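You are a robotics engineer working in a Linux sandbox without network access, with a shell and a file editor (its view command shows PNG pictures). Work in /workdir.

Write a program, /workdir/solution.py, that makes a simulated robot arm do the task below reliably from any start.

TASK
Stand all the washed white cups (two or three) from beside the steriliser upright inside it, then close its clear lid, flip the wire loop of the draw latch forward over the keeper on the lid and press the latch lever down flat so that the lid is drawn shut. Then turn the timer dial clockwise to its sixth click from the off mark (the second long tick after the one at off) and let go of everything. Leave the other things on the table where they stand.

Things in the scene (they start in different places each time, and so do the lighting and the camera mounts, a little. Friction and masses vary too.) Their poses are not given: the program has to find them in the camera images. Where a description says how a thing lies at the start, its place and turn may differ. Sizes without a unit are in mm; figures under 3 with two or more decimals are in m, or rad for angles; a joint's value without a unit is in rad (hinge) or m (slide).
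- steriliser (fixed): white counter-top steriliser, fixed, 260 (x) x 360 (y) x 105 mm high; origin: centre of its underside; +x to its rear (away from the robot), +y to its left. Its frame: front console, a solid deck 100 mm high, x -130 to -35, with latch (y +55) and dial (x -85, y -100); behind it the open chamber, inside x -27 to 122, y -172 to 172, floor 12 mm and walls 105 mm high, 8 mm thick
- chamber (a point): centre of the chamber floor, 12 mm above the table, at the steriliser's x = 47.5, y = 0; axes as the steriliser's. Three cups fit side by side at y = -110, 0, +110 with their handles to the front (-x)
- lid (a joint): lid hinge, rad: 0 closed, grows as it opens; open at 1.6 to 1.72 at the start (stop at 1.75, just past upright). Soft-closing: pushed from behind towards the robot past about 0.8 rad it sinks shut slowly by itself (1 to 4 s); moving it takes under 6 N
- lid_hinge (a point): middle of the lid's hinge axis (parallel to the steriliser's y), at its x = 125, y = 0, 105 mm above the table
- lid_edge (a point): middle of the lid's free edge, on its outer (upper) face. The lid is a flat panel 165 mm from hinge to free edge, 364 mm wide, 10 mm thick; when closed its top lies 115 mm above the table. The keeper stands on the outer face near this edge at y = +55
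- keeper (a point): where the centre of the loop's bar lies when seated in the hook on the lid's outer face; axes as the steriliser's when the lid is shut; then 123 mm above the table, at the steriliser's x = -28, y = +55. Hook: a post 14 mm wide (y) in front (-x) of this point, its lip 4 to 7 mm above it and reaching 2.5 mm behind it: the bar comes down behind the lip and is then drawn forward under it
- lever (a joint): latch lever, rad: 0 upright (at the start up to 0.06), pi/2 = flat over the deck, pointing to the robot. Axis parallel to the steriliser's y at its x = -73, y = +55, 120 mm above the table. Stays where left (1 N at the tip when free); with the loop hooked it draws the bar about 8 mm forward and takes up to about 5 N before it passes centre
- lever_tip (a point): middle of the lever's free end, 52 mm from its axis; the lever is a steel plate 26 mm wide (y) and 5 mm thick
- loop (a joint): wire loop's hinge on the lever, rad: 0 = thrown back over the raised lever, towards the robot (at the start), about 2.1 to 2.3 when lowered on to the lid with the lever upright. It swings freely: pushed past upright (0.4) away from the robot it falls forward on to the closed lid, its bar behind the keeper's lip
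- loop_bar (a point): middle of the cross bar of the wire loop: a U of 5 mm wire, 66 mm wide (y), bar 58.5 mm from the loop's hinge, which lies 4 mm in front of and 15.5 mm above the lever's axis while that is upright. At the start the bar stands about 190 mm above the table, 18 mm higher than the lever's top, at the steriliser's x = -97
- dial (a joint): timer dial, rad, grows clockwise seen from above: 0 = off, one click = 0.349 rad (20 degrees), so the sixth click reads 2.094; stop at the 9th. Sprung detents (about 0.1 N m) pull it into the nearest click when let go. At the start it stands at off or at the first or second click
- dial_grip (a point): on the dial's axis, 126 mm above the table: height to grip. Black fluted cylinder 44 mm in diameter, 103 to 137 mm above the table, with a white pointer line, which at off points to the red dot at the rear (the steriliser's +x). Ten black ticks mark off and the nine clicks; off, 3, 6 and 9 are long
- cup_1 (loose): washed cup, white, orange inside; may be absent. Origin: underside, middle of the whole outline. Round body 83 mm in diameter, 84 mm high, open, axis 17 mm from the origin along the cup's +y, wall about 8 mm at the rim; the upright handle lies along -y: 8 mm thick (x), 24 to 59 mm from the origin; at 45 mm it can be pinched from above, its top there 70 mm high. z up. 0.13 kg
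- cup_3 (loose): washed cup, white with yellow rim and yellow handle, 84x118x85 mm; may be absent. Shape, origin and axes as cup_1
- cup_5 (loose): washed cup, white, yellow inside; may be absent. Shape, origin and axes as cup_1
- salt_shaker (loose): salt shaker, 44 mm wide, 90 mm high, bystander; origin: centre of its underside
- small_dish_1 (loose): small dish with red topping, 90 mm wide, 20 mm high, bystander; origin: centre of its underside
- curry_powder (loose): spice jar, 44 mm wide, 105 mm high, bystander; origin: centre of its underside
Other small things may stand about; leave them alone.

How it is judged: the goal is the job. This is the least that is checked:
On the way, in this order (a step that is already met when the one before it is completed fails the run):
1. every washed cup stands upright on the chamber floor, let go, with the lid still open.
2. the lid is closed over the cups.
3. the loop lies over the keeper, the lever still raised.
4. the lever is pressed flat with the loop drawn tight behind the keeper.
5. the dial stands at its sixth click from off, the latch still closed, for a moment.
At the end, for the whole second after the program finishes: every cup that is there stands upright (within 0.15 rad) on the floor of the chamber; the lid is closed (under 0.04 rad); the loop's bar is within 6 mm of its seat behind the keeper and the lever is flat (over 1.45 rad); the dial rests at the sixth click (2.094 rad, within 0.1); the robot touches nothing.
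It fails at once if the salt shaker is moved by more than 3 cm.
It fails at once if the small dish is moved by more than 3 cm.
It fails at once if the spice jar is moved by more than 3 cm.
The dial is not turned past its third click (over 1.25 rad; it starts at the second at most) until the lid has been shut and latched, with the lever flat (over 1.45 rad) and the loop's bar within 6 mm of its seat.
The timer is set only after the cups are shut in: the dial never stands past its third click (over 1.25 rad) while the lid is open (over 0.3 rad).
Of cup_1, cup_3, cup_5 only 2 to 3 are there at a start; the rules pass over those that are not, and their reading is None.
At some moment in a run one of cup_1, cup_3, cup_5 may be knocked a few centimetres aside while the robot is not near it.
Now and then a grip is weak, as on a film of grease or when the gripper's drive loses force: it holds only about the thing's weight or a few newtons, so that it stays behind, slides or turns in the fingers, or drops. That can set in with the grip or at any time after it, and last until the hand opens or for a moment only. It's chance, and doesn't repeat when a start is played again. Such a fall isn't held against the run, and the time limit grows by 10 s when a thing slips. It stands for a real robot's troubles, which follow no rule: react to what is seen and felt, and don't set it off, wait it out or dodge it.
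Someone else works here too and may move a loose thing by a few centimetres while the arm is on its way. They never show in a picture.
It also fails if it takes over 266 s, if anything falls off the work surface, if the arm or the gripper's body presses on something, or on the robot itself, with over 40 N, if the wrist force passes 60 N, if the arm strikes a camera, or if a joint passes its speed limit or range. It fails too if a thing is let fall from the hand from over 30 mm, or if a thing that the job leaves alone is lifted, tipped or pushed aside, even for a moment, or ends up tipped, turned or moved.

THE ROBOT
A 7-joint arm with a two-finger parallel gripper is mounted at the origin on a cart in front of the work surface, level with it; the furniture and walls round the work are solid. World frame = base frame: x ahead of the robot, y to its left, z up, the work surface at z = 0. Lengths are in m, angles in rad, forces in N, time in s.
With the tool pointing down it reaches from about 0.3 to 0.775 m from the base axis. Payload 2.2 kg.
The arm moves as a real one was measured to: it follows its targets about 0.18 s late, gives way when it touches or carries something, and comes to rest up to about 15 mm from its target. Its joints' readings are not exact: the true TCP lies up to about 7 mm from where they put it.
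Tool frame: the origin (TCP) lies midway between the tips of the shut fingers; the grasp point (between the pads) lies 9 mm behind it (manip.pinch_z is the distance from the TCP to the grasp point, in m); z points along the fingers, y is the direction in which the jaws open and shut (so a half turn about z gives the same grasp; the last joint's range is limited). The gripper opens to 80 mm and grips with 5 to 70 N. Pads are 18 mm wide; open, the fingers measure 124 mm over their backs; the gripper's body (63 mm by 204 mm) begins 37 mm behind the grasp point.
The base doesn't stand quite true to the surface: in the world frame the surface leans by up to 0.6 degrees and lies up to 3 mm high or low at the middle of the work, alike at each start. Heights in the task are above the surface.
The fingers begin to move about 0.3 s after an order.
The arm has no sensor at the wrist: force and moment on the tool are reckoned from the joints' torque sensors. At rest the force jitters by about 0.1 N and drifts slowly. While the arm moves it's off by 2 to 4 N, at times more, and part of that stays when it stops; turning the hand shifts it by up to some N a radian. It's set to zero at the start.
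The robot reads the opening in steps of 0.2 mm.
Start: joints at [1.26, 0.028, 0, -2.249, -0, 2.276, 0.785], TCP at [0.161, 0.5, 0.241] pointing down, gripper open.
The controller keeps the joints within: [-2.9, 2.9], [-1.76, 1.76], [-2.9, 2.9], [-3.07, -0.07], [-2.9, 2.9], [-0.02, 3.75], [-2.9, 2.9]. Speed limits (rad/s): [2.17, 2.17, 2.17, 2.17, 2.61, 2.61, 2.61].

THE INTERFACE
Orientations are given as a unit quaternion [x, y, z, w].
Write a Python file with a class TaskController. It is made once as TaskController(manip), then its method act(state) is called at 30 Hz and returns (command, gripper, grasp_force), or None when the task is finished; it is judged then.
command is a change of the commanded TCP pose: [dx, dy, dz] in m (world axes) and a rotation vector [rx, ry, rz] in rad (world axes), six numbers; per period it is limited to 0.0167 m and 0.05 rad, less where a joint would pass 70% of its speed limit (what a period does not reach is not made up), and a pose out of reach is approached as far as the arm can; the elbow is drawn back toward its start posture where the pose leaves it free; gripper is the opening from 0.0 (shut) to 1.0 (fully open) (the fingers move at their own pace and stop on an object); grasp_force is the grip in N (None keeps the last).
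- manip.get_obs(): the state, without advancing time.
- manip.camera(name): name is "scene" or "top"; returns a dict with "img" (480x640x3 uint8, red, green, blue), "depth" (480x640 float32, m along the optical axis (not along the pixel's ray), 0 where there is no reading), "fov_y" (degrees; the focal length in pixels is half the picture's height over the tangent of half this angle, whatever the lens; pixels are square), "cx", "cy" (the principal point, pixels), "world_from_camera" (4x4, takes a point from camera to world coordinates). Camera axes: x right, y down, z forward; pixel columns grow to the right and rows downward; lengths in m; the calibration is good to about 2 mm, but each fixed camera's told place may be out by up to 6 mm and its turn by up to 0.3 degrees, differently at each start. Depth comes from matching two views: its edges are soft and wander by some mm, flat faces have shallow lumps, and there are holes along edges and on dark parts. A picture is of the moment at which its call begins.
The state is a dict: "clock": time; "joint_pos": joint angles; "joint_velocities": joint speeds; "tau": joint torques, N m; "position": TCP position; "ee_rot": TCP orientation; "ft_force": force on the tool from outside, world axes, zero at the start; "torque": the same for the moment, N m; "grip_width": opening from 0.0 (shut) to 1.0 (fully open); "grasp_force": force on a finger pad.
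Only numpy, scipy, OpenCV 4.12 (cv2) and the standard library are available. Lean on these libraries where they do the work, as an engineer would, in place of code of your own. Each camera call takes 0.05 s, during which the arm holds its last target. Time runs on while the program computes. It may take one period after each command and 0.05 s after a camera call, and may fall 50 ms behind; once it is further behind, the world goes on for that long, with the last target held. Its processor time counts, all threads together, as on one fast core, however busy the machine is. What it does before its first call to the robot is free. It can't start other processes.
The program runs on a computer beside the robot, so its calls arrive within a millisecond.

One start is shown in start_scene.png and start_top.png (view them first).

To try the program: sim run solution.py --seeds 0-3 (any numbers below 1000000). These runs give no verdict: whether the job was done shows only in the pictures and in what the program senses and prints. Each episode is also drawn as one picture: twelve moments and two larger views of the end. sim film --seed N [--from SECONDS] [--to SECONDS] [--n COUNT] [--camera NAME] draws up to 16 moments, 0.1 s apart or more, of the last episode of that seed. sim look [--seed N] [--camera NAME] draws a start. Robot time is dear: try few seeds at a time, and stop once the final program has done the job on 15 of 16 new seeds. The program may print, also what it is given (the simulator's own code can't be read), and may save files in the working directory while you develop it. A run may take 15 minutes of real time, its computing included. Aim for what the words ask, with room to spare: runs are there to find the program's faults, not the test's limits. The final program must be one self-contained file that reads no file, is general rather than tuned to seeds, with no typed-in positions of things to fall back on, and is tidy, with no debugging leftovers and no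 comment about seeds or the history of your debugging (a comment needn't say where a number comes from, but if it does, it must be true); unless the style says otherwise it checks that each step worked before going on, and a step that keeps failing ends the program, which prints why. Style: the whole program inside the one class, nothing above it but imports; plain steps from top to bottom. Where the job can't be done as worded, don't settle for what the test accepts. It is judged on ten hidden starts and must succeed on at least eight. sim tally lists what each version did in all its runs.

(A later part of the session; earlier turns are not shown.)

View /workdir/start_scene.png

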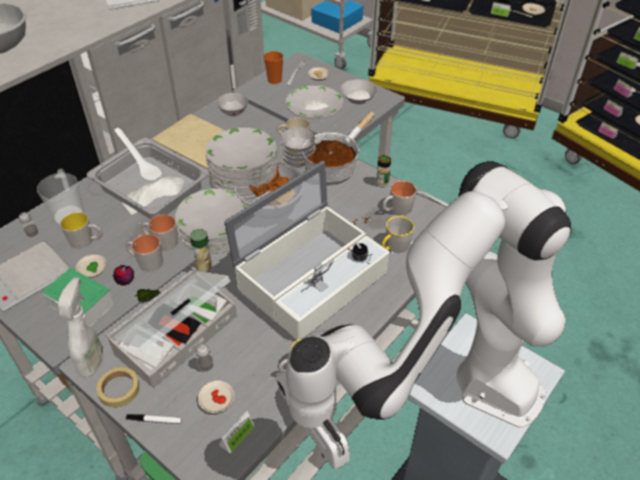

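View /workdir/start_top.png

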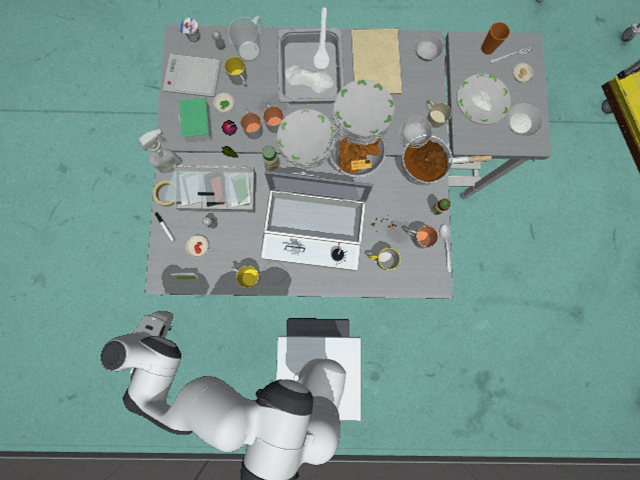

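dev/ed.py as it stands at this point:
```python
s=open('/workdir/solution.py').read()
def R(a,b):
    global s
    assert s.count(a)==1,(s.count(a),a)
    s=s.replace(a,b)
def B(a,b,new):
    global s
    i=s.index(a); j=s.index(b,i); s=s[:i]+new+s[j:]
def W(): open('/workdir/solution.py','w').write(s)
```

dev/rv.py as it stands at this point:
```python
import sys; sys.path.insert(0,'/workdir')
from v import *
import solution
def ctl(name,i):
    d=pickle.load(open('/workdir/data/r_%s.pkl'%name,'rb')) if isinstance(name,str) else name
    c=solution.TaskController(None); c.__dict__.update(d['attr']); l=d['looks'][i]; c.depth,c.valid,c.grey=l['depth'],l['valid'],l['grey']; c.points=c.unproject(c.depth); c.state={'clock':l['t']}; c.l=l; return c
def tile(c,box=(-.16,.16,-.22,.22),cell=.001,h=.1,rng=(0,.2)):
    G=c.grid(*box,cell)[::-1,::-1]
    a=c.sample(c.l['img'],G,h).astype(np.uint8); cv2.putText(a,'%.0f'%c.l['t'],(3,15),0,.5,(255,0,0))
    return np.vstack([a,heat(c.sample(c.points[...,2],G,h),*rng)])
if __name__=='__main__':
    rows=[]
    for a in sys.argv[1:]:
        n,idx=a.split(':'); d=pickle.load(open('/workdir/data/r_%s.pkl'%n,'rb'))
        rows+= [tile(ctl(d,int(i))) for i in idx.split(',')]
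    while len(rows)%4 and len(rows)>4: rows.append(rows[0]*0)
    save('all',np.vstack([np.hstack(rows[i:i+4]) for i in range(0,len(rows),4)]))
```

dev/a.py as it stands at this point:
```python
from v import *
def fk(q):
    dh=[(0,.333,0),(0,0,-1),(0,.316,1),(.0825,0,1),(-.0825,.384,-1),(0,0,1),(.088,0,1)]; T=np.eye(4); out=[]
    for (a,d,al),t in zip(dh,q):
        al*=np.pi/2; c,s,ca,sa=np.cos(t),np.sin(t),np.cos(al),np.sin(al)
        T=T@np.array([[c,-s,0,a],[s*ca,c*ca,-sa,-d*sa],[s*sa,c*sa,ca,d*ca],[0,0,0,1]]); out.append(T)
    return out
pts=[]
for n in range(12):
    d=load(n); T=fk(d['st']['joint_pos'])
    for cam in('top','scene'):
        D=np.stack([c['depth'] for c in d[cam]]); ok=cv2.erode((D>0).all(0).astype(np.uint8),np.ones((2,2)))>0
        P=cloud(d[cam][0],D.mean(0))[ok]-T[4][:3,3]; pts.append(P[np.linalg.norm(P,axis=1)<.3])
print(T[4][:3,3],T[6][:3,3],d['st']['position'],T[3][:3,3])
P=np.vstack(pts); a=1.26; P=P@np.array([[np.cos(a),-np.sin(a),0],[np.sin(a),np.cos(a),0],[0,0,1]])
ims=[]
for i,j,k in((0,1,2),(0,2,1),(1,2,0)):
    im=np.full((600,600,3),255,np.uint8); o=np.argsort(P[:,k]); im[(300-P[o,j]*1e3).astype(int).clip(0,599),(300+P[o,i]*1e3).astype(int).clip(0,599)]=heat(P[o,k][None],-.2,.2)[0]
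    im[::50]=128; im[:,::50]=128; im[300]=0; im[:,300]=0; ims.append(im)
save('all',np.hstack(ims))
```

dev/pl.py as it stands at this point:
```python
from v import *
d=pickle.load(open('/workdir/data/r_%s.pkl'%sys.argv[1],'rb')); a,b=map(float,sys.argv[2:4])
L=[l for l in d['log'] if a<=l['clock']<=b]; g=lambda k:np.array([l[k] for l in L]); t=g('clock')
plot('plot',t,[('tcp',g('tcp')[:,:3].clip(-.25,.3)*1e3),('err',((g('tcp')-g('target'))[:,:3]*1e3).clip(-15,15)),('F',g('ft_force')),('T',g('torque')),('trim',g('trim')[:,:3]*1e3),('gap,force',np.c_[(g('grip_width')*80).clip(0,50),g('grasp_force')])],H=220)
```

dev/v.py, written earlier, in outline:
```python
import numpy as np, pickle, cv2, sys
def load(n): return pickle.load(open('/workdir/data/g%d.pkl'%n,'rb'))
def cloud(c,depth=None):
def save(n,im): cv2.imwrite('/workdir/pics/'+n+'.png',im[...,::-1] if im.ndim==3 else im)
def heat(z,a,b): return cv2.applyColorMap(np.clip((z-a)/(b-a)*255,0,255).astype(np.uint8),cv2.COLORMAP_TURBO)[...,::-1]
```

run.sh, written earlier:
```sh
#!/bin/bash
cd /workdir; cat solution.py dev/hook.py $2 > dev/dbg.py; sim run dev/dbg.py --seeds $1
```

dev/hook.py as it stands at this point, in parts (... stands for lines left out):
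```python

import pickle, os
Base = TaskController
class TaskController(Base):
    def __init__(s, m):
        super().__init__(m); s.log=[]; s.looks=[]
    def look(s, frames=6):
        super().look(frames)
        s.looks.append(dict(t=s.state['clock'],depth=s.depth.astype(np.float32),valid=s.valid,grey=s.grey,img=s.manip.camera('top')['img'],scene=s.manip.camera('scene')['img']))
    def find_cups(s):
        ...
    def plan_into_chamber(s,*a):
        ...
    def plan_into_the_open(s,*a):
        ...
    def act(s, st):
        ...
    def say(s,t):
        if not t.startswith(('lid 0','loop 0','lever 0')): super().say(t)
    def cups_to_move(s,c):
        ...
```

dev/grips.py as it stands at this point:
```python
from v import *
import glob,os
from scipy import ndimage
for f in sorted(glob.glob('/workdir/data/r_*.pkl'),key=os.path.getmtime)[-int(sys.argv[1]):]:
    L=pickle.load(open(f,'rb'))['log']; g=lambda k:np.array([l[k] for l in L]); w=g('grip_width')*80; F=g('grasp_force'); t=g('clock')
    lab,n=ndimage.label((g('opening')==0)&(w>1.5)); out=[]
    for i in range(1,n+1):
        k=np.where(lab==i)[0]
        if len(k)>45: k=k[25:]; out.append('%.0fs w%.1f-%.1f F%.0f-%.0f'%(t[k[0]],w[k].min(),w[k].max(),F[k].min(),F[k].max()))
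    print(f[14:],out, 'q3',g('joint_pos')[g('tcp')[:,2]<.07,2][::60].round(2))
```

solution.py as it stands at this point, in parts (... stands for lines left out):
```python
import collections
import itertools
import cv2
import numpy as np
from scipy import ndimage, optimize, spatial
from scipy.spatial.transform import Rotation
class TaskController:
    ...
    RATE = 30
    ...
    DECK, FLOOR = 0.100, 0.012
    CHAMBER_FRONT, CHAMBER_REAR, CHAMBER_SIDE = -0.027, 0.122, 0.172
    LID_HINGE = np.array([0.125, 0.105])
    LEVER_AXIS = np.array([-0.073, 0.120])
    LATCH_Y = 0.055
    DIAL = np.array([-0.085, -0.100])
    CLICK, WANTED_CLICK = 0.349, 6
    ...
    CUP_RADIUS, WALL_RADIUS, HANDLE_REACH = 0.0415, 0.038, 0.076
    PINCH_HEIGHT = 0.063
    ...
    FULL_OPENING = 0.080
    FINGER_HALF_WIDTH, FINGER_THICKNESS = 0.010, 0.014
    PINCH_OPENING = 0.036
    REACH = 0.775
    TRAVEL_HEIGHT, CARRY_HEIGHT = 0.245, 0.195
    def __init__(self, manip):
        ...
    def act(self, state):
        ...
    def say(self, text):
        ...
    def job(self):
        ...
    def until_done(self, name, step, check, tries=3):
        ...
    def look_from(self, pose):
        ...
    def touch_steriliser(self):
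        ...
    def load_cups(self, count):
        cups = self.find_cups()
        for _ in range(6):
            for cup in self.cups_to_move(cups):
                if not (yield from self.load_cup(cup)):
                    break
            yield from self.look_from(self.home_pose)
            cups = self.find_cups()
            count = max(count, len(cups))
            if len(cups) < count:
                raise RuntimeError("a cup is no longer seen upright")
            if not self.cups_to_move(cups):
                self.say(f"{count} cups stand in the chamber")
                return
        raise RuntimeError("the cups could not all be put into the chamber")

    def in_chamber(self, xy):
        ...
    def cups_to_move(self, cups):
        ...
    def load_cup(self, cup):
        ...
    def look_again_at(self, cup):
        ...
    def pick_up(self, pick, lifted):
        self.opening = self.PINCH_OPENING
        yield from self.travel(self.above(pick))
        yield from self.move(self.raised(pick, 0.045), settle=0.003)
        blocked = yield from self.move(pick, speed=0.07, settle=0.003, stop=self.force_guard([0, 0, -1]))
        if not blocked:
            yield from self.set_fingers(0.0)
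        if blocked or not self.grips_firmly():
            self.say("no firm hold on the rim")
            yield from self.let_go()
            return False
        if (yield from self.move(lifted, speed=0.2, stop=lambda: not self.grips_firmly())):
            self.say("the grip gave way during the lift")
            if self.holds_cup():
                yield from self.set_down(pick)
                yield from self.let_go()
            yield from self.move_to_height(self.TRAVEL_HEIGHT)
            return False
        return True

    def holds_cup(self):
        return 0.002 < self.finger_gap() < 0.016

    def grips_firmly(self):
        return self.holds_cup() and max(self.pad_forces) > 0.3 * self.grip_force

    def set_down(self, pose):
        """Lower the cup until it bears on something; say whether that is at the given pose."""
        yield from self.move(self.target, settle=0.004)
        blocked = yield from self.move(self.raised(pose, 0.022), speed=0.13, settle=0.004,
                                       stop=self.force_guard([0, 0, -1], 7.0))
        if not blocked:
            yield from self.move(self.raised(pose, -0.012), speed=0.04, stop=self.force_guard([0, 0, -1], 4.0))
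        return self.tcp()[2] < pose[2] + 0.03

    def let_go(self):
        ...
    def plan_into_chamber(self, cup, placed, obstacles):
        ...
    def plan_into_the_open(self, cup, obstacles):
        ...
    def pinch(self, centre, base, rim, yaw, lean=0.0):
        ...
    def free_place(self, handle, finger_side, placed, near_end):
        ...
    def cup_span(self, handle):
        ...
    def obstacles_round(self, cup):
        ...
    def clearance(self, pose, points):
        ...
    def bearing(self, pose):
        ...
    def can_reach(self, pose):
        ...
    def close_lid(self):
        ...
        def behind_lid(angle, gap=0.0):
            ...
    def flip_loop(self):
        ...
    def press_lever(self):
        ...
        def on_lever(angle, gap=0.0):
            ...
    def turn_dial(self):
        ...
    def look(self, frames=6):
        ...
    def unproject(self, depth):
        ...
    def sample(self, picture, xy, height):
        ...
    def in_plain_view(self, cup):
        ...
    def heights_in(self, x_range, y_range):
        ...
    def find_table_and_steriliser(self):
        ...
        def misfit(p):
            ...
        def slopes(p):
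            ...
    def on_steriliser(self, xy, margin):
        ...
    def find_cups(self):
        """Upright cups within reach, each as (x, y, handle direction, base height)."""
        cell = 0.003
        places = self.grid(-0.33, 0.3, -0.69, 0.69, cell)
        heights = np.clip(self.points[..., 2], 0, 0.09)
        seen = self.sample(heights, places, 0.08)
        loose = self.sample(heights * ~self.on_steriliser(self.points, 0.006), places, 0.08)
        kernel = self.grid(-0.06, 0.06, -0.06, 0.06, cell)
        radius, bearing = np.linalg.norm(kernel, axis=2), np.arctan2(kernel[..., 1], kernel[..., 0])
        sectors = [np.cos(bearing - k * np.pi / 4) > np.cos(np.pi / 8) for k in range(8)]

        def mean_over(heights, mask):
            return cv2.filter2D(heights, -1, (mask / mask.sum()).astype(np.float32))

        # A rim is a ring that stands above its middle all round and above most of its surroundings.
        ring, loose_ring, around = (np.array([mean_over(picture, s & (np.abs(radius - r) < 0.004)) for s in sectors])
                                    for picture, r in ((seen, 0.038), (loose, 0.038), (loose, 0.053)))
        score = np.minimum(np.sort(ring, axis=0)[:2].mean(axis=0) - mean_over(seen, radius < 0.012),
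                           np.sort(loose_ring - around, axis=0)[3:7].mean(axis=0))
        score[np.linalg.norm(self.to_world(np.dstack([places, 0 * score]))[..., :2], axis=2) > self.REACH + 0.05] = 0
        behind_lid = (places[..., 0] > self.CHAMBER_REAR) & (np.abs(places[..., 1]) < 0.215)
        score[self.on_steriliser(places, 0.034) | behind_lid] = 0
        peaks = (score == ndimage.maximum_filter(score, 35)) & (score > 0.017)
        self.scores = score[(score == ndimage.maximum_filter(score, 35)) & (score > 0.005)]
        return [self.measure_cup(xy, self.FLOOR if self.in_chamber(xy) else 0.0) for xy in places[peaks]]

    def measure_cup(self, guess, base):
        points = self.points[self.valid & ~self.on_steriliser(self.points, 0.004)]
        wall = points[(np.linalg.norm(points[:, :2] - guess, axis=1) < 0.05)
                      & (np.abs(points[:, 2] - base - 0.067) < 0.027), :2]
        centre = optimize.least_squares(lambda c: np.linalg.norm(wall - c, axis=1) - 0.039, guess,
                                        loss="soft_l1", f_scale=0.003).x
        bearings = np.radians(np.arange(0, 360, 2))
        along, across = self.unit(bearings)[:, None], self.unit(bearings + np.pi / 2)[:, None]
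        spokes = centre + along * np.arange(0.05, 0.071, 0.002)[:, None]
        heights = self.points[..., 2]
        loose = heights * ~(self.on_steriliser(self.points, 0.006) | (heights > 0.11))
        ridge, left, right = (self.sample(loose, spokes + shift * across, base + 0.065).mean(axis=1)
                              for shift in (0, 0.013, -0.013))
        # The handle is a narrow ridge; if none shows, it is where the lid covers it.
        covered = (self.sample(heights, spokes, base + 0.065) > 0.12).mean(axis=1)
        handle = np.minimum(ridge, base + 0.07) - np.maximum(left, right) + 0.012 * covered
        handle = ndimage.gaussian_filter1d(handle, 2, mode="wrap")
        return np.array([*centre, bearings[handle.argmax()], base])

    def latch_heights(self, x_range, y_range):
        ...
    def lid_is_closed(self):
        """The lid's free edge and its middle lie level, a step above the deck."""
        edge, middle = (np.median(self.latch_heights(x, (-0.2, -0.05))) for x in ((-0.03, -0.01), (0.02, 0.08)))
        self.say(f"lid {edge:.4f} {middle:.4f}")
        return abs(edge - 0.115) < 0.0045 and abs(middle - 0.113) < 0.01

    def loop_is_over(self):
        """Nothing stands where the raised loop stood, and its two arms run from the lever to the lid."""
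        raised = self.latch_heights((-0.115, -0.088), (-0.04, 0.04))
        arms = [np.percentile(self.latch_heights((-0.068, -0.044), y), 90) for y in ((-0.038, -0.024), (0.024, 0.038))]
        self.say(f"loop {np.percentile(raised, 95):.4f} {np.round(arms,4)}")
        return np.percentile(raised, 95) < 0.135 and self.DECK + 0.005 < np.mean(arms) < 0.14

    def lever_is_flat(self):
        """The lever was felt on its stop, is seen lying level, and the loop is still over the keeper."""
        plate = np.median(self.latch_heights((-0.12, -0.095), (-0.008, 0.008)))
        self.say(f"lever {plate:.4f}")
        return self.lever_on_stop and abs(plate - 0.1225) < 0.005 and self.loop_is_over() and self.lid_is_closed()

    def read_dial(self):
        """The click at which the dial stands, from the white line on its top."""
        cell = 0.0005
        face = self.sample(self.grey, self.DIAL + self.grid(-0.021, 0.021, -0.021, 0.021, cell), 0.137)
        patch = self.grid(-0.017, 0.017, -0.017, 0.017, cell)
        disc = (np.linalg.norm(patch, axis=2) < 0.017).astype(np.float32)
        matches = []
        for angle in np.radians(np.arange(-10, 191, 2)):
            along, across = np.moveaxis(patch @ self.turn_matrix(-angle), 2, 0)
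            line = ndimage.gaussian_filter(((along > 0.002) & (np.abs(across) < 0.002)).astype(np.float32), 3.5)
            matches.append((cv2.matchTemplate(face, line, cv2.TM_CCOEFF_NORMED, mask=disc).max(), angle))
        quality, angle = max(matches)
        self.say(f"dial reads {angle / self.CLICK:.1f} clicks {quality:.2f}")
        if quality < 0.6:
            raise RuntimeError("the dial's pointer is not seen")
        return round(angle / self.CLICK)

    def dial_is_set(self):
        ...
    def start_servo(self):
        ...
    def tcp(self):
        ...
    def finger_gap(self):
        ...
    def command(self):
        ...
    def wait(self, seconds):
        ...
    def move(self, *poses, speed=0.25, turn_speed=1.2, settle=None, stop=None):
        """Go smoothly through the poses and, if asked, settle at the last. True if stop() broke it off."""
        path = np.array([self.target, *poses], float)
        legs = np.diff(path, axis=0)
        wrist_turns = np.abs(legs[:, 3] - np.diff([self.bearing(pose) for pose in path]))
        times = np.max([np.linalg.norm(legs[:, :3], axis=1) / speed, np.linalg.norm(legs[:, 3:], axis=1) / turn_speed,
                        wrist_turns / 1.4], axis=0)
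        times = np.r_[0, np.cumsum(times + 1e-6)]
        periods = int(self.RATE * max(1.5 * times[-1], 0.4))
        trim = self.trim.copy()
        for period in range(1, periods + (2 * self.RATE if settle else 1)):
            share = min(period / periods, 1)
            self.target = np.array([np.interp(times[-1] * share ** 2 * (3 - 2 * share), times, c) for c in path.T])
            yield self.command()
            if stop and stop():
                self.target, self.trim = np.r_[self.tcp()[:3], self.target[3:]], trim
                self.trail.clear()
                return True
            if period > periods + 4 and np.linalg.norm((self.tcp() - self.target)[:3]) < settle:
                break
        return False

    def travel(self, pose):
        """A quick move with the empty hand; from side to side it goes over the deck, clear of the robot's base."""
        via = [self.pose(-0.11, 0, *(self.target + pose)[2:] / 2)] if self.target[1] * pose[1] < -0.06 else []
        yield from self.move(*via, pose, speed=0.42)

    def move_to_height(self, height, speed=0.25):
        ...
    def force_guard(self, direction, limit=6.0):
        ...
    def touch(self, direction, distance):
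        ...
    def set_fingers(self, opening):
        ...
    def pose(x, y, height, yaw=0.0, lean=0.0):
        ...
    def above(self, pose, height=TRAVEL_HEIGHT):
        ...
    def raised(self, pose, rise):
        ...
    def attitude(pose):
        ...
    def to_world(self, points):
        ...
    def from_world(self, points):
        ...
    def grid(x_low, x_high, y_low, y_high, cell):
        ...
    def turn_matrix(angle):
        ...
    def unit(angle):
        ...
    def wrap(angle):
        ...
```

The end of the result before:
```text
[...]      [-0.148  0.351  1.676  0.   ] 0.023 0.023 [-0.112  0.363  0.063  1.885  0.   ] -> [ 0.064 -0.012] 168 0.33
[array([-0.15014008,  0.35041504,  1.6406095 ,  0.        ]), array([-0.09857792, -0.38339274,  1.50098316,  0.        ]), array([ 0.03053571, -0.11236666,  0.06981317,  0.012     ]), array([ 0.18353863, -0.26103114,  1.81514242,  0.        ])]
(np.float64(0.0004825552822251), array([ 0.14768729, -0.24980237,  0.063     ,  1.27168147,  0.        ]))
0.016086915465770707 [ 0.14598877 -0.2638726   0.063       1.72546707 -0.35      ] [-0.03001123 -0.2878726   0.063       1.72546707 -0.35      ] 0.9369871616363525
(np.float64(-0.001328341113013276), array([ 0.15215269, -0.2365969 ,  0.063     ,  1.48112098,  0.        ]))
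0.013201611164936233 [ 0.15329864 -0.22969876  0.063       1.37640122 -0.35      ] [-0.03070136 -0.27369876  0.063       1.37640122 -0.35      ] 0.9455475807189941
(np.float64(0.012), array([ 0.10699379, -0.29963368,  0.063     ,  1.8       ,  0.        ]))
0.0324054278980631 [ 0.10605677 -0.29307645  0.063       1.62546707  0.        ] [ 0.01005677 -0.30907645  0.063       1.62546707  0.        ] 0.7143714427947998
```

```bash
cd /workdir/dev; python3 - <<'E'
from ed import *
R("""        goal_room = space[allowed].max(initial=0) - self.HANDLE_REACH
""","""        goal_room = np.linalg.norm(obstacles[:, :2] - goal, axis=1).min(initial=1.0) - self.HANDLE_REACH
        sidestep = self.pose(0, np.copysign(0.04, centre[1]), 0)
""")
R("for pose in (pick, place)]\n                room = min(goal_room, *(self.clearance(pose, obstacles) for pose in (pick, place, *np.linspace(*route, 4))))",
"for pose in (pick, pick + sidestep, place)]\n                room = min(goal_room, *(self.clearance(pose, obstacles) for pose in (pick, place, *route)))")
W()
E
time ./run.sh 10-13
```

```text
seed 10: ran (118.28 s, 5.95 s of it while the program computed)
  peaks (forces smoothed over 0.04 s; joint_speed as a share of its limit): {'wrist_N': 19.64, 'joint_speed': 0.57}; upsets: ['cup_3 knocked at 15.9 s']
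  printed:
      0.0 s  3 cups found
     13.4 s  arm offset [ 4.2 -4.   7.3] mm
            cups [[-146, 340, 92, 0], [-103, -308, 84, 0], [99, -282, 106, 0]] [27. 30. 38.  8.]
            cups [[-145, 340, 92, 0], [-102, -309, 84, 0], [144, -291, 102, 0]] [28. 30. 39. 14.  6.]
            plan [np.float64(0.012), array([-0.14 , -0.305,  0.063,  1.466,  0.   ]), array([ 0.03 , -0.08 ,  0.075,  0.   ,  0.   ])]
     31.4 s  cup set down
            cups [[-146, 339, 92, 0], [29, -114, 6, 12], [144, -290, 102, 0]] [28. 23. 10. 37. 11.  5.]
            plan [np.float64(0.012), array([ 0.107, -0.298,  0.063, -1.361,  0.   ]), array([0.065, 0.08 , 0.075, 0.   , 0.   ])]
     53.0 s  cup set down
            cups [[-145, 340, 92, 0], [30, -115, 8, 12], [65, 122, 184, 12]] [24. 24. 28. 10.  7.]
            plan [np.float64(0.024), array([-0.183,  0.338,  0.063,  1.606,  0.   ]), array([ 0.065, -0.024,  0.075,  3.142,  0.   ])]
     69.9 s  cup set down
            cups [[29, -115, 6, 12], [60, 18, 178, 12], [64, 122, 184, 12]] [25. 28. 31. 11.  6.]
     73.5 s  3 cups stand in the chamber
     85.3 s  lid closed
     91.9 s  loop over the keeper
    101.6 s  lever flat
    101.6 s  dial reads 1.1 clicks 0.95
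    115.8 s  dial reads 5.8 clicks 0.97
    115.8 s  dial set
    /workdir/data/r_554_23.pkl
seed 11: stopped at 186.77 s: the program stopped with an error, or used up its computing time (186.77 s, 12.33 s of it while the program computed)
  peaks (forces smoothed over 0.04 s; joint_speed as a share of its limit): {'wrist_N': 20.8, 'joint_speed': 0.54}; upsets: ['cup_5 knocked at 22.7 s']
  printed:
    Traceback (most recent call last):
      File "/workdir/dev/dbg.py", line 756, in act
        pickle.dump(dict(log=s.log,looks=s.looks,attr={k:getattr(s,k) for k in('origin','heading','table','camera_pose','focal','principal','arm_offset')}),open(n,'wb'))
        ~~~~~~~~~~~^^^^^^^^^^^^^^^^^^^^^^^^^^^^^^^^^^^^^^^^^^^^^^^^^^^^^^^^^^^^^^^^^^^^^^^^^^^^^^^^^^^^^^^^^^^^^^^^^^^^^^^^^^^^^^^^^^^^^^^^^^^^^^^^^^^^^^^^^^^^^^^^^^^^^^
    OSError: [Errno 27] File too large
      0.0 s  3 cups found
     13.0 s  arm offset [12.4  2.1  4.2] mm
            cups [[-149, 351, 94, 0], [-99, -384, 86, 0], [131, -284, 108, 0]] [35. 34. 36.  7.]
            cups [[-149, 350, 96, 0], [-99, -383, 84, 0], [131, -284, 106, 0]] [34. 33. 36.  7.]
            plan [np.float64(0.012), array([-0.137, -0.379,  0.063,  1.466,  0.   ]), array([ 0.03 , -0.08 ,  0.075,  0.   ,  0.   ])]
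     22.5 s  no firm hold on the rim
            cups [[-149, 351, 94, 0], [-96, -377, 92, 0], [182, -262, 104, 0]] [34. 33. 34.  6.]
            cups [[-149, 351, 94, 0], [-96, -377, 92, 0], [182, -262, 104, 0]] [34. 33. 34.  6.]
            cups [[-149, 350, 94, 0], [-96, -378, 92, 0], [183, -262, 104, 0]] [32. 34.  8. 34.  5.]
            plan [np.float64(0.012), array([-0.058, -0.376,  0.063,  1.606,  0.   ]), array([ 0.065, -0.08 ,  0.075,  3.142,  0.   ])]
     47.7 s  cup set down
            cups [[-149, 351, 94, 0], [-96, -378, 92, 0], [62, -113, 168, 12], [183, -262, 104, 0]] [31. 34. 25.  6. 36.]
            plan [np.float64(0.002), array([ 0.145, -0.256,  0.063, -1.745,  0.   ]), array([0.061, 0.08 , 0.075, 0.   , 0.   ])]
            OPEN [np.float64(0.023), array([ 0.145, -0.262,  0.063,  1.641, -0.35 ]), array([ 0.009, -0.306,  0.063,  1.641, -0.35 ])]
     56.4 s  no firm hold on the rim
            cups [[-149, 350, 96, 0], [62, -113, 168, 12], [186, -257, 114, 0]] [34. 33. 34.  8.]
            cups [[-149, 350, 96, 0], [62, -113, 168, 12], [186, -257, 114, 0]] [34. 33. 34.  8.]
            cups [[-149, 351, 94, 0], [61, -112, 168, 12], [186, -257, 114, 0]] [35. 30. 37.  8.]
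            plan [np.float64(0.0), array([ 0.148, -0.249,  0.063, -1.78 ,  0.   ]), array([0.057, 0.08 , 0.075, 0.   , 0.   ])]
            OPEN [np.float64(0.021), array([ 0.148, -0.25 ,  0.063,  1.466, -0.35 ]), array([ 0.012, -0.298,  0.063,  1.466, -0.35 ])]
     73.0 s  no firm hold on the rim
            cups [[-149, 350, 94, 0], [61, -113, 168, 12], [188, -249, 128, 0]] [34. 22.  6. 35.]
            cups [[-149, 350, 94, 0], [61, -113, 168, 12], [188, -249, 128, 0]] [34. 22.  6. 35.]
            cups [[-149, 351, 94, 0], [62, -112, 170, 12], [189, -249, 128, 0]] [33. 31.  7. 32.]
            plan [np.float64(-0.002), array([ 0.151, -0.25 ,  0.063, -1.536,  0.   ]), array([0.057, 0.08 , 0.075, 0.   , 0.   ])]
            OPEN [np.float64(0.012), array([ 0.151, -0.251,  0.063,  1.71 , -0.35 ]), array([ 0.011, -0.311,  0.063,  1.71 , -0.35 ])]
     97.1 s  cup set down
            cups [[-149, 351, 96, 0], [53, -300, 136, 0], [62, -113, 168, 12]] [35. 35. 32.  7.]
            cups [[-149, 351, 96, 0], [53, -300, 136, 0], [62, -113, 168, 12]] [35. 35. 32.  7.]
            cups [[-149, 350, 94, 0], [53, -300, 134, 0], [62, -113, 168, 12]] [35. 35. 27.  7.]
            plan [np.float64(0.012), array([ 0.025, -0.327,  0.063, -0.803,  0.   ]), array([0.065, 0.08 , 0.075, 0.   , 0.   ])]
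    122.5 s  cup set down
            cups [[-149, 350, 94, 0], [63, 123, 188, 12], [62, -112, 168, 12]] [36. 31. 28.  7.]
            plan [np.float64(0.023), array([-0.187,  0.348,  0.063,  1.641,  0.   ]), array([ 0.065, -0.022,  0.075,  3.142,  0.   ])]
    140.4 s  cup set down
            cups [[62, -113, 168, 12], [67, 22, 184, 12], [64, 123, 188, 12]] [29. 25. 27.  6.  6.]
    143.9 s  3 cups stand in the chamber
    155.8 s  lid closed
    162.3 s  loop over the keeper
    171.3 s  lever flat
    171.3 s  dial reads 1.1 clicks 0.97
    186.2 s  dial reads 5.9 clicks 0.96
    186.2 s  dial set
    /workdir/data/r_537_42.pkl
seed 12: ran (94.59 s, 4.92 s of it while the program computed)
  peaks (forces smoothed over 0.04 s; joint_speed as a share of its limit): {'wrist_N': 20.72, 'joint_speed': 0.55}; upsets: ['cup_1 knocked at 14.8 s']
  printed:
      0.0 s  2 cups found
     13.1 s  arm offset [ 4.9 -3.6  2.4] mm
            cups [[-188, 315, 136, 0], [-88, -311, 108, 0]] [33. 27.  6.]
            cups [[-187, 315, 136, 0], [-17, -290, 102, 0]] [32. 29.  5.]
            plan [np.float64(0.012), array([ 0.021, -0.282,  0.063,  1.78 ,  0.   ]), array([ 0.065, -0.08 ,  0.075,  3.142,  0.   ])]
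     31.2 s  cup set down
            cups [[-188, 315, 134, 0], [62, -112, 166, 12]] [32. 27.  5.]
            plan [np.float64(0.012), array([-0.215,  0.289,  0.063,  2.339,  0.   ]), array([0.065, 0.08 , 0.075, 3.142, 0.   ])]
     48.7 s  cup set down
            cups [[62, -112, 164, 12], [60, 122, 182, 12]] [30. 28.]
     52.0 s  2 cups stand in the chamber
     63.7 s  lid closed
     70.2 s  loop over the keeper
     78.6 s  lever flat
     78.6 s  dial reads 2.2 clicks 0.97
     92.2 s  dial reads 6.0 clicks 0.97
     92.2 s  dial set
    /workdir/data/r_533_39.pkl
seed 13: ran (136.47 s, 7.17 s of it while the program computed)
  peaks (forces smoothed over 0.04 s; joint_speed as a share of its limit): {'wrist_N': 18.75, 'joint_speed': 0.55}; upsets: ['cup_1 was moved 32 mm at 4.6 s', 'cup_1 knocked at 47.3 s']
  printed:
      0.0 s  3 cups found
     14.0 s  arm offset [-0.7 -7.3 -0.3] mm
            cups [[-168, 240, 102, 0], [-21, -302, 90, 0], [85, -386, 100, 0]] [27. 33. 37.]
            cups [[-168, 240, 102, 0], [-34, -330, 90, 0], [85, -387, 100, 0]] [27. 28. 36.]
            plan [np.float64(0.012), array([-0.072, -0.33 ,  0.063,  1.571,  0.   ]), array([ 0.03 , -0.08 ,  0.075,  0.   ,  0.   ])]
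     32.4 s  cup set down
            cups [[-168, 240, 102, 0], [27, -119, 358, 12], [85, -386, 100, 0]] [24. 32. 36.]
            plan [np.float64(0.012), array([ 0.12 , -0.372,  0.063,  1.955,  0.   ]), array([0.031, 0.08 , 0.075, 0.   , 0.   ])]
     51.5 s  cup set down
            cups [[-168, 240, 100, 0], [33, -58, 8, 12], [33, 116, 342, 12]] [25. 22. 23.]
     54.1 s  a cup in the chamber has shifted and takes up the room
            cups [[-168, 240, 102, 0], [33, -58, 6, 12], [34, 116, 342, 12]] [25. 21. 27.]
            cups [[-168, 240, 102, 0], [33, -58, 6, 12], [34, 116, 342, 12]] [25. 21. 27.]
            plan [np.float64(0.012), array([ 0.029, -0.021,  0.075,  0.105,  0.   ]), array([ 0.03 , -0.08 ,  0.075,  0.   ,  0.   ])]
     70.3 s  cup set down
            cups [[-168, 240, 102, 0], [30, -119, 2, 12], [33, 116, 342, 12]] [23. 27. 30.]
            plan [np.float64(0.023), array([-0.13 ,  0.248,  0.063,  1.78 ,  0.   ]), array([0.065, 0.026, 0.075, 3.142, 0.   ])]
     87.5 s  cup set down
            cups [[30, -119, 2, 12], [34, 117, 342, 12], [62, -12, 180, 12]] [27. 31. 27. 16.]
     91.1 s  3 cups stand in the chamber
    103.2 s  lid closed
    109.6 s  loop over the keeper
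    119.8 s  lever flat
    119.8 s  dial reads 1.1 clicks 0.96
    134.3 s  dial reads 5.9 clicks 0.97
    134.3 s  dial set
    /workdir/data/r_536_-17.pkl
seed 10 drawn, picture: /workdir/pics/film_32_10.png
seed 11 drawn, picture: /workdir/pics/film_32_11.png
seed 12 drawn, picture: /workdir/pics/film_32_12.png
seed 13 drawn, picture: /workdir/pics/film_32_13.png
4 run

real	8m31.213s
user	0m0.044s
sys	0m0.004s
```

```bash
cd /workdir/dev; rm ../data/r_537_42.pkl; python3 - <<'E'
s=open('hook.py').read()
s=s.replace("depth=s.depth.astype(np.float32),valid=s.valid,grey=s.grey,img=s.manip.camera('top')['img'],scene=s.manip.camera('scene')['img']","depth=s.depth.astype(np.float32),valid=s.valid,grey=s.grey.astype(np.uint8),img=s.manip.camera('top')['img']")
s=s.replace("import pickle, os","import pickle, os, gzip").replace("open(n,'wb')","gzip.open(n+'z','wb',1)")
s=s.replace("super().say(t)","super().say(t+' [gap %.1f F %.1f z %.3f]'%(s.finger_gap()*1e3,s.state['grasp_force'],s.tcp()[2]) if 'firm' in t or 'grip' in t or 'slip' in t else t)")
open('hook.py','w').write(s)
import re
open('v.py','a').write('''
def rec(n):
    import gzip,os
    f='/workdir/data/r_%s.pkl'%n
    return pickle.load(gzip.open(f+'z') if os.path.exists(f+'z') else open(f,'rb'))
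def allrecs():
    import glob,os
    return list(dict.fromkeys(os.path.basename(f)[2:].split('.')[0] for f in sorted(glob.glob('/workdir/data/r_*'),key=os.path.getmtime)))
''')
for f in('rv.py','pl.py'):
    s=open(f).read(); s=re.sub(r"pickle.load\(open\('/workdir/data/r_%s.pkl'%([\w\.\[\]]+),'rb'\)\)",r"rec(\1)",s); open(f,'w').write(s)
E
cat > a.py <<'E'
from rv import *
import re
src=open('/workdir/solution.py').read().replace('score > 0.017','score > 0.006').replace('return [self.measure_cup(xy','self.pk=score[peaks]; return [self.measure_cup(xy'); ns={}; exec(src,ns); solution.TaskController=ns['TaskController']
rows=[]
for n in allrecs():
    d=rec(n)
    for i in range(len(d['looks'])-4):
        c=ctl(d,i); cups=c.find_cups()
        for cup,s in zip(cups,c.pk):
            p=c.points[c.valid]; r=np.linalg.norm(p[:,:2]-cup[:2],axis=1); h=p[:,2]-cup[3]; b=np.arctan2(*(p[:,:2]-cup[:2]).T[::-1])
            ok=~c.on_steriliser(p,0.002)
            k=(abs(r-.038)<.007)&(h>.03)&(h<.095)&ok
            cov=len(np.unique((b[k]//(np.pi/8))))
            m=(r<.05)&(h>.04)&(h<.094)&~c.on_steriliser(p,0.004)
            rows.append((round(s*1e3),cov,round(np.sqrt(np.mean((r[m]-.039)**2))*1e3,1),round(np.median(h[r<.015])*1e3) if (r<.015).any() else -1,n,i,(cup[:2]*1e3).round().tolist()))
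rows.sort(); pickle.dump(rows,open('rows.pkl','wb'))
for r in rows:
    if 11<=r[0]<=22 or (r[0]>22 and (r[1]<15 or r[2]>4.5)) or (r[0]<11 and r[1]>11): print(r)
print(len(rows))
E
python3 a.py 2>&1 | tail -90
```

```bash
cd /workdir/dev; sleep 5; ./run.sh 11 | grep -v "cups \[\["
```

```text
(9, 12, np.float64(8.0), 0, '520_37', 0, [79.0, 362.0])
(9, 12, np.float64(8.2), -1, '520_37', 2, [79.0, 361.0])
(9, 13, np.float64(8.1), 0, '520_37', 4, [79.0, 362.0])
(11, 5, np.float64(5.8), 0, '549_52', 5, [174.0, 211.0])
(11, 6, np.float64(5.6), -5, '554_23', 4, [92.0, -145.0])
(11, 6, np.float64(5.9), -1, '549_52', 2, [174.0, 211.0])
(11, 6, np.float64(6.3), -2, '537_19', 7, [100.0, 124.0])
(11, 6, np.float64(7.0), -1, '537_19', 4, [99.0, 127.0])
(11, 7, np.float64(6.1), 1, '526_-10', 6, [97.0, 125.0])
(11, 8, np.float64(5.7), -3, '554_23', 2, [170.0, -226.0])
(12, 6, np.float64(5.5), 7, '549_52', 1, [179.0, 211.0])
(12, 6, np.float64(6.7), -1, '537_19', 5, [98.0, 126.0])
(12, 7, np.float64(6.7), -2, '537_19', 6, [98.0, 127.0])
(13, 6, np.float64(6.1), 1, '549_52', 4, [174.0, 211.0])
(13, 6, np.float64(6.3), -2, '537_19', 3, [99.0, 125.0])
(13, 7, np.float64(6.6), -2, '537_19', 8, [100.0, 126.0])
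(13, 10, np.float64(6.6), -2, '548_31', 4, [15.0, -56.0])
(13, 14, np.float64(5.0), 5, '520_37', 2, [51.0, -356.0])
(14, 6, np.float64(6.0), 0, '549_52', 0, [174.0, 212.0])
(14, 6, np.float64(6.2), -2, '554_23', 1, [170.0, -225.0])
(15, 7, np.float64(8.5), 2, '549_52', 3, [177.0, 212.0])
(15, 9, np.float64(6.0), -2, '520_37', 4, [94.0, 76.0])
(16, 9, np.float64(4.7), -1, '536_-17', 6, [94.0, -81.0])
(21, 15, np.float64(2.7), 5, '526_-10', 3, [30.0, -115.0])
(21, 15, np.float64(3.1), 6, '520_37', 4, [30.0, 119.0])
(21, 16, np.float64(2.5), 5, '536_-17', 4, [33.0, -58.0])
(22, 16, np.float64(2.6), 4, '536_-17', 3, [33.0, -58.0])
(22, 16, np.float64(2.9), 7, '537_19', 6, [-111.0, 244.0])
(22, 16, np.float64(3.0), 6, '548_31', 3, [30.0, -115.0])
(22, 16, np.float64(3.3), 5, '537_19', 2, [31.0, -115.0])
(24, 14, np.float64(3.1), 5, '537_19', 8, [30.0, 119.0])
(27, 14, np.float64(2.9), 5, '533_39', 2, [62.0, -112.0])
(29, 14, np.float64(3.1), 6, '536_20', 1, [-146.0, -318.0])
245
```

```text
seed 11: ran (137.56 s, 7.51 s of it while the program computed)
  peaks (forces smoothed over 0.04 s; joint_speed as a share of its limit): {'wrist_N': 20.57, 'joint_speed': 0.54}; upsets: ['cup_5 knocked at 22.7 s']
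  printed:
      0.0 s  3 cups found
     13.1 s  arm offset [12.3  2.   4.3] mm
            plan [np.float64(0.012), array([-0.137, -0.381,  0.063,  1.501,  0.   ]), array([ 0.03 , -0.08 ,  0.075,  0.   ,  0.   ])]
     31.0 s  cup set down
            plan [np.float64(0.002), array([ 0.145, -0.256,  0.063, -1.745,  0.   ]), array([0.061, 0.08 , 0.075, 0.   , 0.   ])]
            OPEN [np.float64(0.023), array([ 0.145, -0.262,  0.063,  1.641, -0.35 ]), array([ 0.009, -0.306,  0.063,  1.641, -0.35 ])]
     47.9 s  cup set down
            plan [np.float64(0.012), array([ 0.087, -0.285,  0.063,  1.99 ,  0.   ]), array([0.03 , 0.08 , 0.075, 0.   , 0.   ])]
     72.0 s  cup set down
            plan [np.float64(0.022), array([-0.187,  0.348,  0.063,  1.641,  0.   ]), array([ 0.065, -0.022,  0.075,  3.142,  0.   ])]
     90.0 s  cup set down
     93.5 s  3 cups stand in the chamber
    105.1 s  lid closed
    111.5 s  loop over the keeper
    120.9 s  lever flat
    120.9 s  dial reads 1.1 clicks 0.97
    134.9 s  dial reads 5.9 clicks 0.96
    134.9 s  dial set
    /workdir/data/r_537_42.pkl
seed 11 drawn, picture: /workdir/pics/film_33_11.png
1 run
```

```bash
cd /workdir/dev; sed -i "s/for f in sorted.*/for f in allrecs()[-int(sys.argv[1]):]:/; s/pickle.load(open(f,'rb'))/rec(f)/; s/f\[14:\]/f/; s/, 'q3'.*/)/" grips.py; python3 grips.py 4; python3 pl.py 537_42 36 50; python3 -c "
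import pickle,numpy as np
r=pickle.load(open('rows.pkl','rb')); a=np.array([x[:3] for x in r]); t=a[a[:,0]>18]; print(t.min(0),t.max(0)); print(a[a[:,0]<=18][:,2].min())"
```

View /workdir/pics/plot.png

```text
533_39 ['22s w4.6-4.6 F39-40', '40s w4.1-4.1 F36-39', '85s w43.2-43.2 F40-40']
554_23 ['23s w4.4-4.4 F39-40', '43s w4.4-4.4 F41-41', '60s w4.1-4.1 F36-38', '108s w43.2-43.2 F40-40']
536_-17 ['23s w4.4-4.4 F37-39', '41s w4.4-4.6 F39-40', '64s w4.1-4.4 F37-39', '78s w4.8-4.8 F37-38', '126s w43.2-43.2 F40-40']
537_42 ['22s w4.1-4.4 F40-40', '40s w4.4-4.6 F40-40', '62s w4.6-4.8 F38-38', '80s w4.4-4.4 F36-38', '127s w43.2-43.2 F40-40']
[21.  14.   2.3] [44.  16.   3.8]
4.7
```

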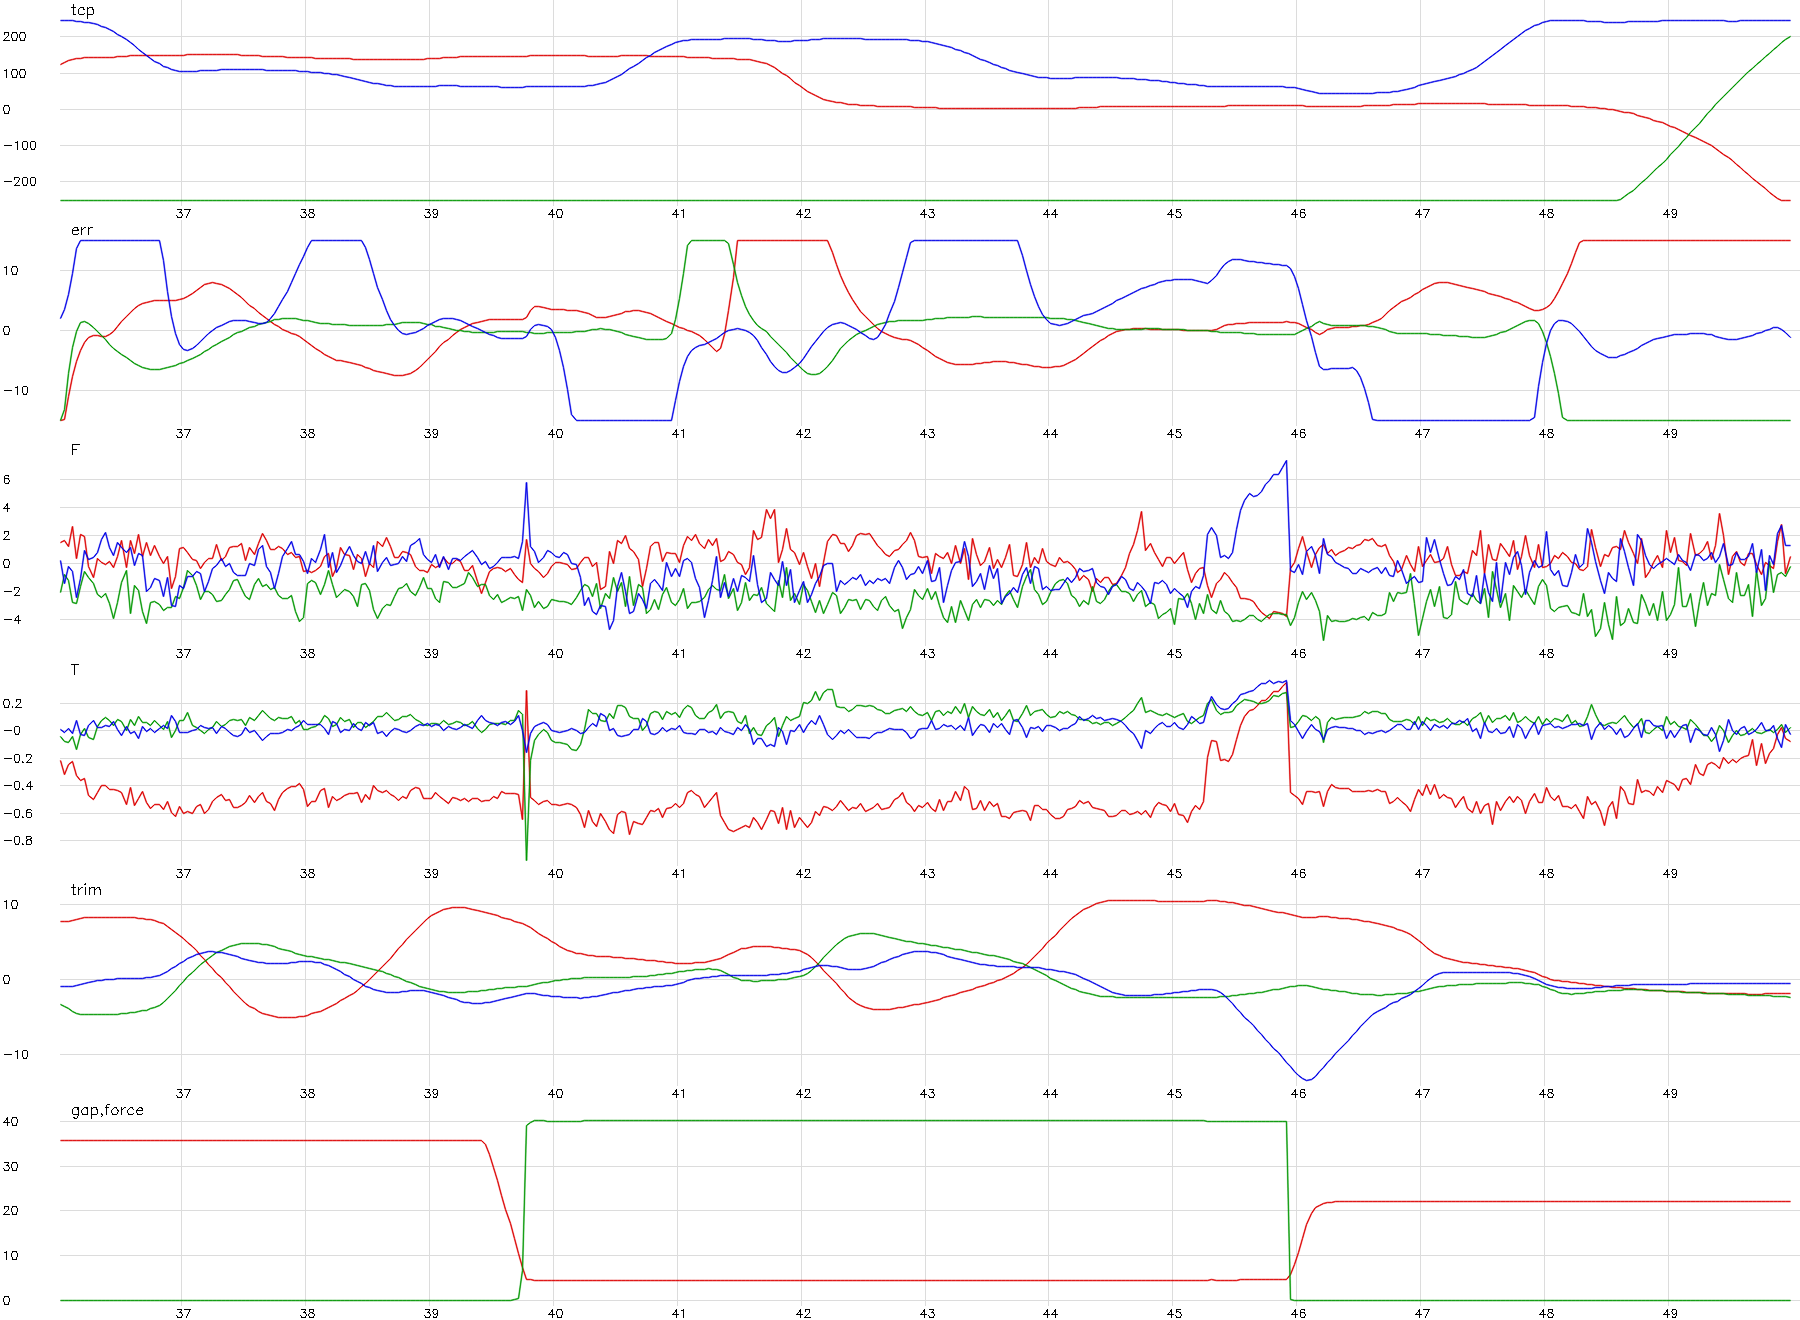

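```bash
cd /workdir/dev; python3 - <<'E'
from v import *
for n in allrecs():
    L=rec(n)['log']; g=lambda k:np.array([l[k] for l in L]); w=g('grip_width')*80; o=g('opening')*1e3; t=g('clock'); out=[]
    for i in np.where(abs(np.diff(o))>3)[0]:
        j=np.argmax(abs(w[i:]-w[i])>.5); out.append(round(float(t[i+j]-t[i+1]),2))
    print(n,out)
E
python3 - <<'E'
import gzip,glob,os
print(os.popen('ls -la /workdir/data | tail -5').read())
E
```

```text
536_20 [1.12, 0.33, 0.33, 1.01, 0.33, 0.33, 0.97, 0.33, 0.33, 0.97, 0.81, 0.73, 1.37, 0.33, 0.33]
528_30 [1.03, 0.33, 0.33, 1.09, 0.33, 0.33, 1.09, 0.73, 0.73, 1.24, 0.33, 0.33]
545_-17 [1.07, 0.33, 0.33, 1.12, 0.33, 0.33, 1.09, 0.73, 0.73, 1.5, 0.33, 0.33]
549_52 [1.23, 0.33, 1.09, 0.33, 0.33, 1.09, 0.33, 0.33, 1.17, 0.73, 0.73, 1.26, 0.33, 0.33]
548_31 [1.12, 0.33, 0.33, 1.12, 0.33, 0.33, 1.18, 0.33, 0.33, 1.32, 0.83, 0.94, 1.47, 0.33, 0.33]
520_37 [1.06, 0.33, 0.33, 1.08, 0.33, 0.33, 1.23, 0.33, 0.33, 1.11, 0.93, 0.92, 1.42, 0.33, 0.33]
539_-22 [1.05, 0.33, 0.33, 1.72, 0.33, 0.33, 1.24, 0.33, 0.33, 1.15, 0.33, 0.33, 1.17, 0.86, 0.73, 1.29, 0.33, 0.33]
526_-10 [1.13, 0.33, 0.33, 1.03, 0.33, 0.33, 1.14, 0.33, 0.33, 1.37, 0.82, 0.92, 1.46, 0.33, 0.33]
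556_-46 [1.17, 0.33, 0.33, 1.19, 0.33, 1.02, 0.33, 0.33, 1.03, 0.78, 0.73, 1.53, 0.33, 0.33]
537_19 [1.22, 0.33, 0.33, 1.15, 0.33, 0.33, 1.57, 0.33, 0.33, 1.1, 0.33, 1.16, 0.33, 0.33, 1.01, 0.73, 0.73, 1.25, 0.33, 0.33]
533_39 [1.13, 0.33, 0.33, 1.14, 0.33, 0.33, 1.08, 0.73, 0.73, 1.59, 0.33, 0.33]
554_23 [1.3, 0.33, 0.33, 1.42, 0.33, 0.33, 1.24, 0.33, 0.33, 1.03, 0.73, 0.82, 1.42, 0.33, 0.33]
536_-17 [1.13, 0.33, 0.33, 1.23, 0.33, 0.33, 1.68, 0.33, 0.33, 1.34, 0.33, 0.33, 1.13, 0.73, 0.81, 1.48, 0.33, 0.33]
537_42 [1.14, 0.33, 0.33, 1.6, 0.33, 0.33, 1.26, 0.33, 0.33, 1.11, 0.33, 0.33, 0.99, 0.74, 0.68, 1.23, 0.33, 0.33]
-rw-r--r-- 1 agent agent 38895620 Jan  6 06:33 r_545_-17.pkl
-rw-r--r-- 1 agent agent 43757374 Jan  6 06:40 r_548_31.pkl
-rw-r--r-- 1 agent agent 48292711 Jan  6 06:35 r_549_52.pkl
-rw-r--r-- 1 agent agent 43949561 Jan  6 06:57 r_554_23.pkl
-rw-r--r-- 1 agent agent 48313776 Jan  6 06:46 r_556_-46.pkl
```

```bash
cd /workdir/dev; python3 - <<'E'
from ed import *
B("        if not blocked:\n            yield from self.set_fingers(0.0)","        if (yield from self.move(lifted","""        if blocked or not (yield from self.pinch_rim()):
            self.say("no hold on the rim")
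            yield from self.let_go()
            return False
""")
R("    def holds_cup(self):",'''    def pinch_rim(self):
        """Shut the fingers; if they are on the wall but the grip feels weak, take hold afresh."""
        for _ in range(3):
            yield from self.set_fingers(0.0)
            if self.grips_firmly() or not self.holds_cup():
                break
            self.say(f"the grip is only {self.state['grasp_force']:.0f} N")
            yield from self.set_fingers(0.022)
        return self.grips_firmly()

    def holds_cup(self):''')
B("        if not blocked:\n            yield from self.move(self.raised(pose, -0.012)","        return self.tcp()[2] <","""        if not blocked:
            trim, light, firm = self.trim.copy(), self.force_guard([0, 0, -1], 4.0), self.force_guard([0, 0, -1], 7.0)
            yield from self.move(self.raised(pose, -0.015), speed=0.04,
                                 stop=lambda: firm() or (light() and self.tcp()[2] < pose[2] + 0.006))
            self.stay_here(trim)
""")
R("""                self.target, self.trim = np.r_[self.tcp()[:3], self.target[3:]], trim
                self.trail.clear()
""","""                self.stay_here(trim)
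""")
R("    def travel(self",'''    def stay_here(self, trim):
        """Stop pushing: aim at where the hand is, with the trim it had before the contact."""
        self.target, self.trim = np.r_[self.tcp()[:3], self.target[3:]], trim
        self.trail.clear()

    def travel(self''')
R("        for _ in range(6):\n            for cup","        for _ in range(8):\n            for cup")
B("        peaks = (score","        bearings = np.rad",'''        peaks = (score == ndimage.maximum_filter(score, 35)) & (score > 0.012)
        return [cup for cup in map(self.measure_cup, places[peaks]) if cup is not None]

    def measure_cup(self, guess):
        """Fit a circle to the wall and find the handle; None if this is no upright cup."""
        base = self.FLOOR if self.in_chamber(guess) else 0.0
        points = self.points[self.valid & ~self.on_steriliser(self.points, 0.004)]
        wall, centre = points[np.abs(points[:, 2] - base - 0.067) < 0.027, :2], guess
        for _ in range(2):
            near = wall[np.linalg.norm(wall - centre, axis=1) < 0.05]
            if len(near) < 25:
                return None
            fit = optimize.least_squares(lambda c: np.linalg.norm(near - c, axis=1) - 0.039, centre,
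                                         loss="soft_l1", f_scale=0.003)
            centre = fit.x
        sectors = np.unique(np.arctan2(*(near - centre).T) // (np.pi / 8))
        if np.sqrt(np.mean(fit.fun ** 2)) > 0.0044 or len(sectors) < 10:
            return None

''')
R("""        self.say(f"lid {edge:.4f} {middle:.4f}")\n""","")
R("""        self.say(f"loop {np.percentile(raised, 95):.4f} {np.round(arms,4)}")\n""","")
R("""        self.say(f"lever {plate:.4f}")\n""","")
R(""" clicks {quality:.2f}")""",""" clicks")""")
W()
E
cat > a.py <<'E'
from rv import *
from scipy import ndimage
solution.TaskController.say=lambda s,t:0
def rd(c,R,w,x0,rad,sig):
    cell=.0005; face=c.sample(c.grey,c.DIAL+c.grid(-rad-R,rad+R,-rad-R,rad+R,cell),.137); patch=c.grid(-rad,rad,-rad,rad,cell); disc=(np.linalg.norm(patch,axis=2)<rad).astype(np.float32); m=[]
    for a in np.radians(np.arange(-14,140,2)):
        al,ac=np.moveaxis(patch@c.turn_matrix(-a),2,0); line=ndimage.gaussian_filter(((al>x0)&(abs(ac)<w)).astype(np.float32),sig)
        r=cv2.matchTemplate(face,line,cv2.TM_CCOEFF_NORMED,mask=disc); m.append((r.max(),round(np.degrees(a))))
    return max(m)[1]
cs=[]
for n in allrecs():
    d=rec(n); cs+=[ctl(d,-2),ctl(d,-1)]
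    print(n,[len(ctl(d,i).find_cups()) for i in range(len(d['looks'])-4)])
for p in((.004,.002,.002,.017,3.5),(.003,.002,.002,.018,3.5),(.004,.002,.001,.019,3.5),(.003,.0015,.002,.017,3)):
    a=np.array([rd(c,*p) for c in cs]); e=(a+10)%20-10; print(p,e[::2],e[1::2],e.std().round(1))
E
python3 a.py
```

```text
536_20 [3, 3, 3, 3, 3]
528_30 [2, 2, 2, 2]
545_-17 [2, 2, 2, 2]
549_52 [2, 2, 2, 2, 2, 2]
548_31 [3, 3, 4, 3, 3]
520_37 [3, 3, 3, 3, 3]
539_-22 [3, 3, 3, 3, 3, 3, 3]
526_-10 [3, 3, 3, 3, 3, 3, 3]
556_-46 [2, 2, 2, 2, 2, 2]
537_19 [3, 3, 3, 3, 3, 3, 3, 3, 3]
533_39 [2, 2, 2, 2]
554_23 [3, 3, 3, 3, 3]
536_-17 [3, 3, 3, 3, 3, 3, 3]
537_42 [3, 3, 4, 3, 3, 3, 3]
(0.004, 0.002, 0.002, 0.017, 3.5) [ 6  0  4  4  4  4  4  4 -4  4  4  2  2  2] [-2 -4 -4  0 -6 -2 -4 -4 -4  0  0 -4 -2 -2] 3.5
(0.003, 0.002, 0.002, 0.018, 3.5) [6 0 4 0 4 2 4 4 0 4 0 2 2 2] [-2 -4 -4  0 -4 -2 -4 -4 -4  0  0 -4  0  0] 3.0
(0.004, 0.002, 0.001, 0.019, 3.5) [6 4 4 0 4 0 4 4 0 0 0 4 0 2] [-4 -4 -4  0 -2 -4 -2 -4 -4 -2 -2 -4 -2 -4] 3.2
(0.003, 0.0015, 0.002, 0.017, 3) [ 6  2  4  2  0  2  2  2 -4  2  2  6  4  2] [-4 -4 -4  0 -4 -4 -4 -4 -4  2  0 -4 -2 -4] 3.4
```

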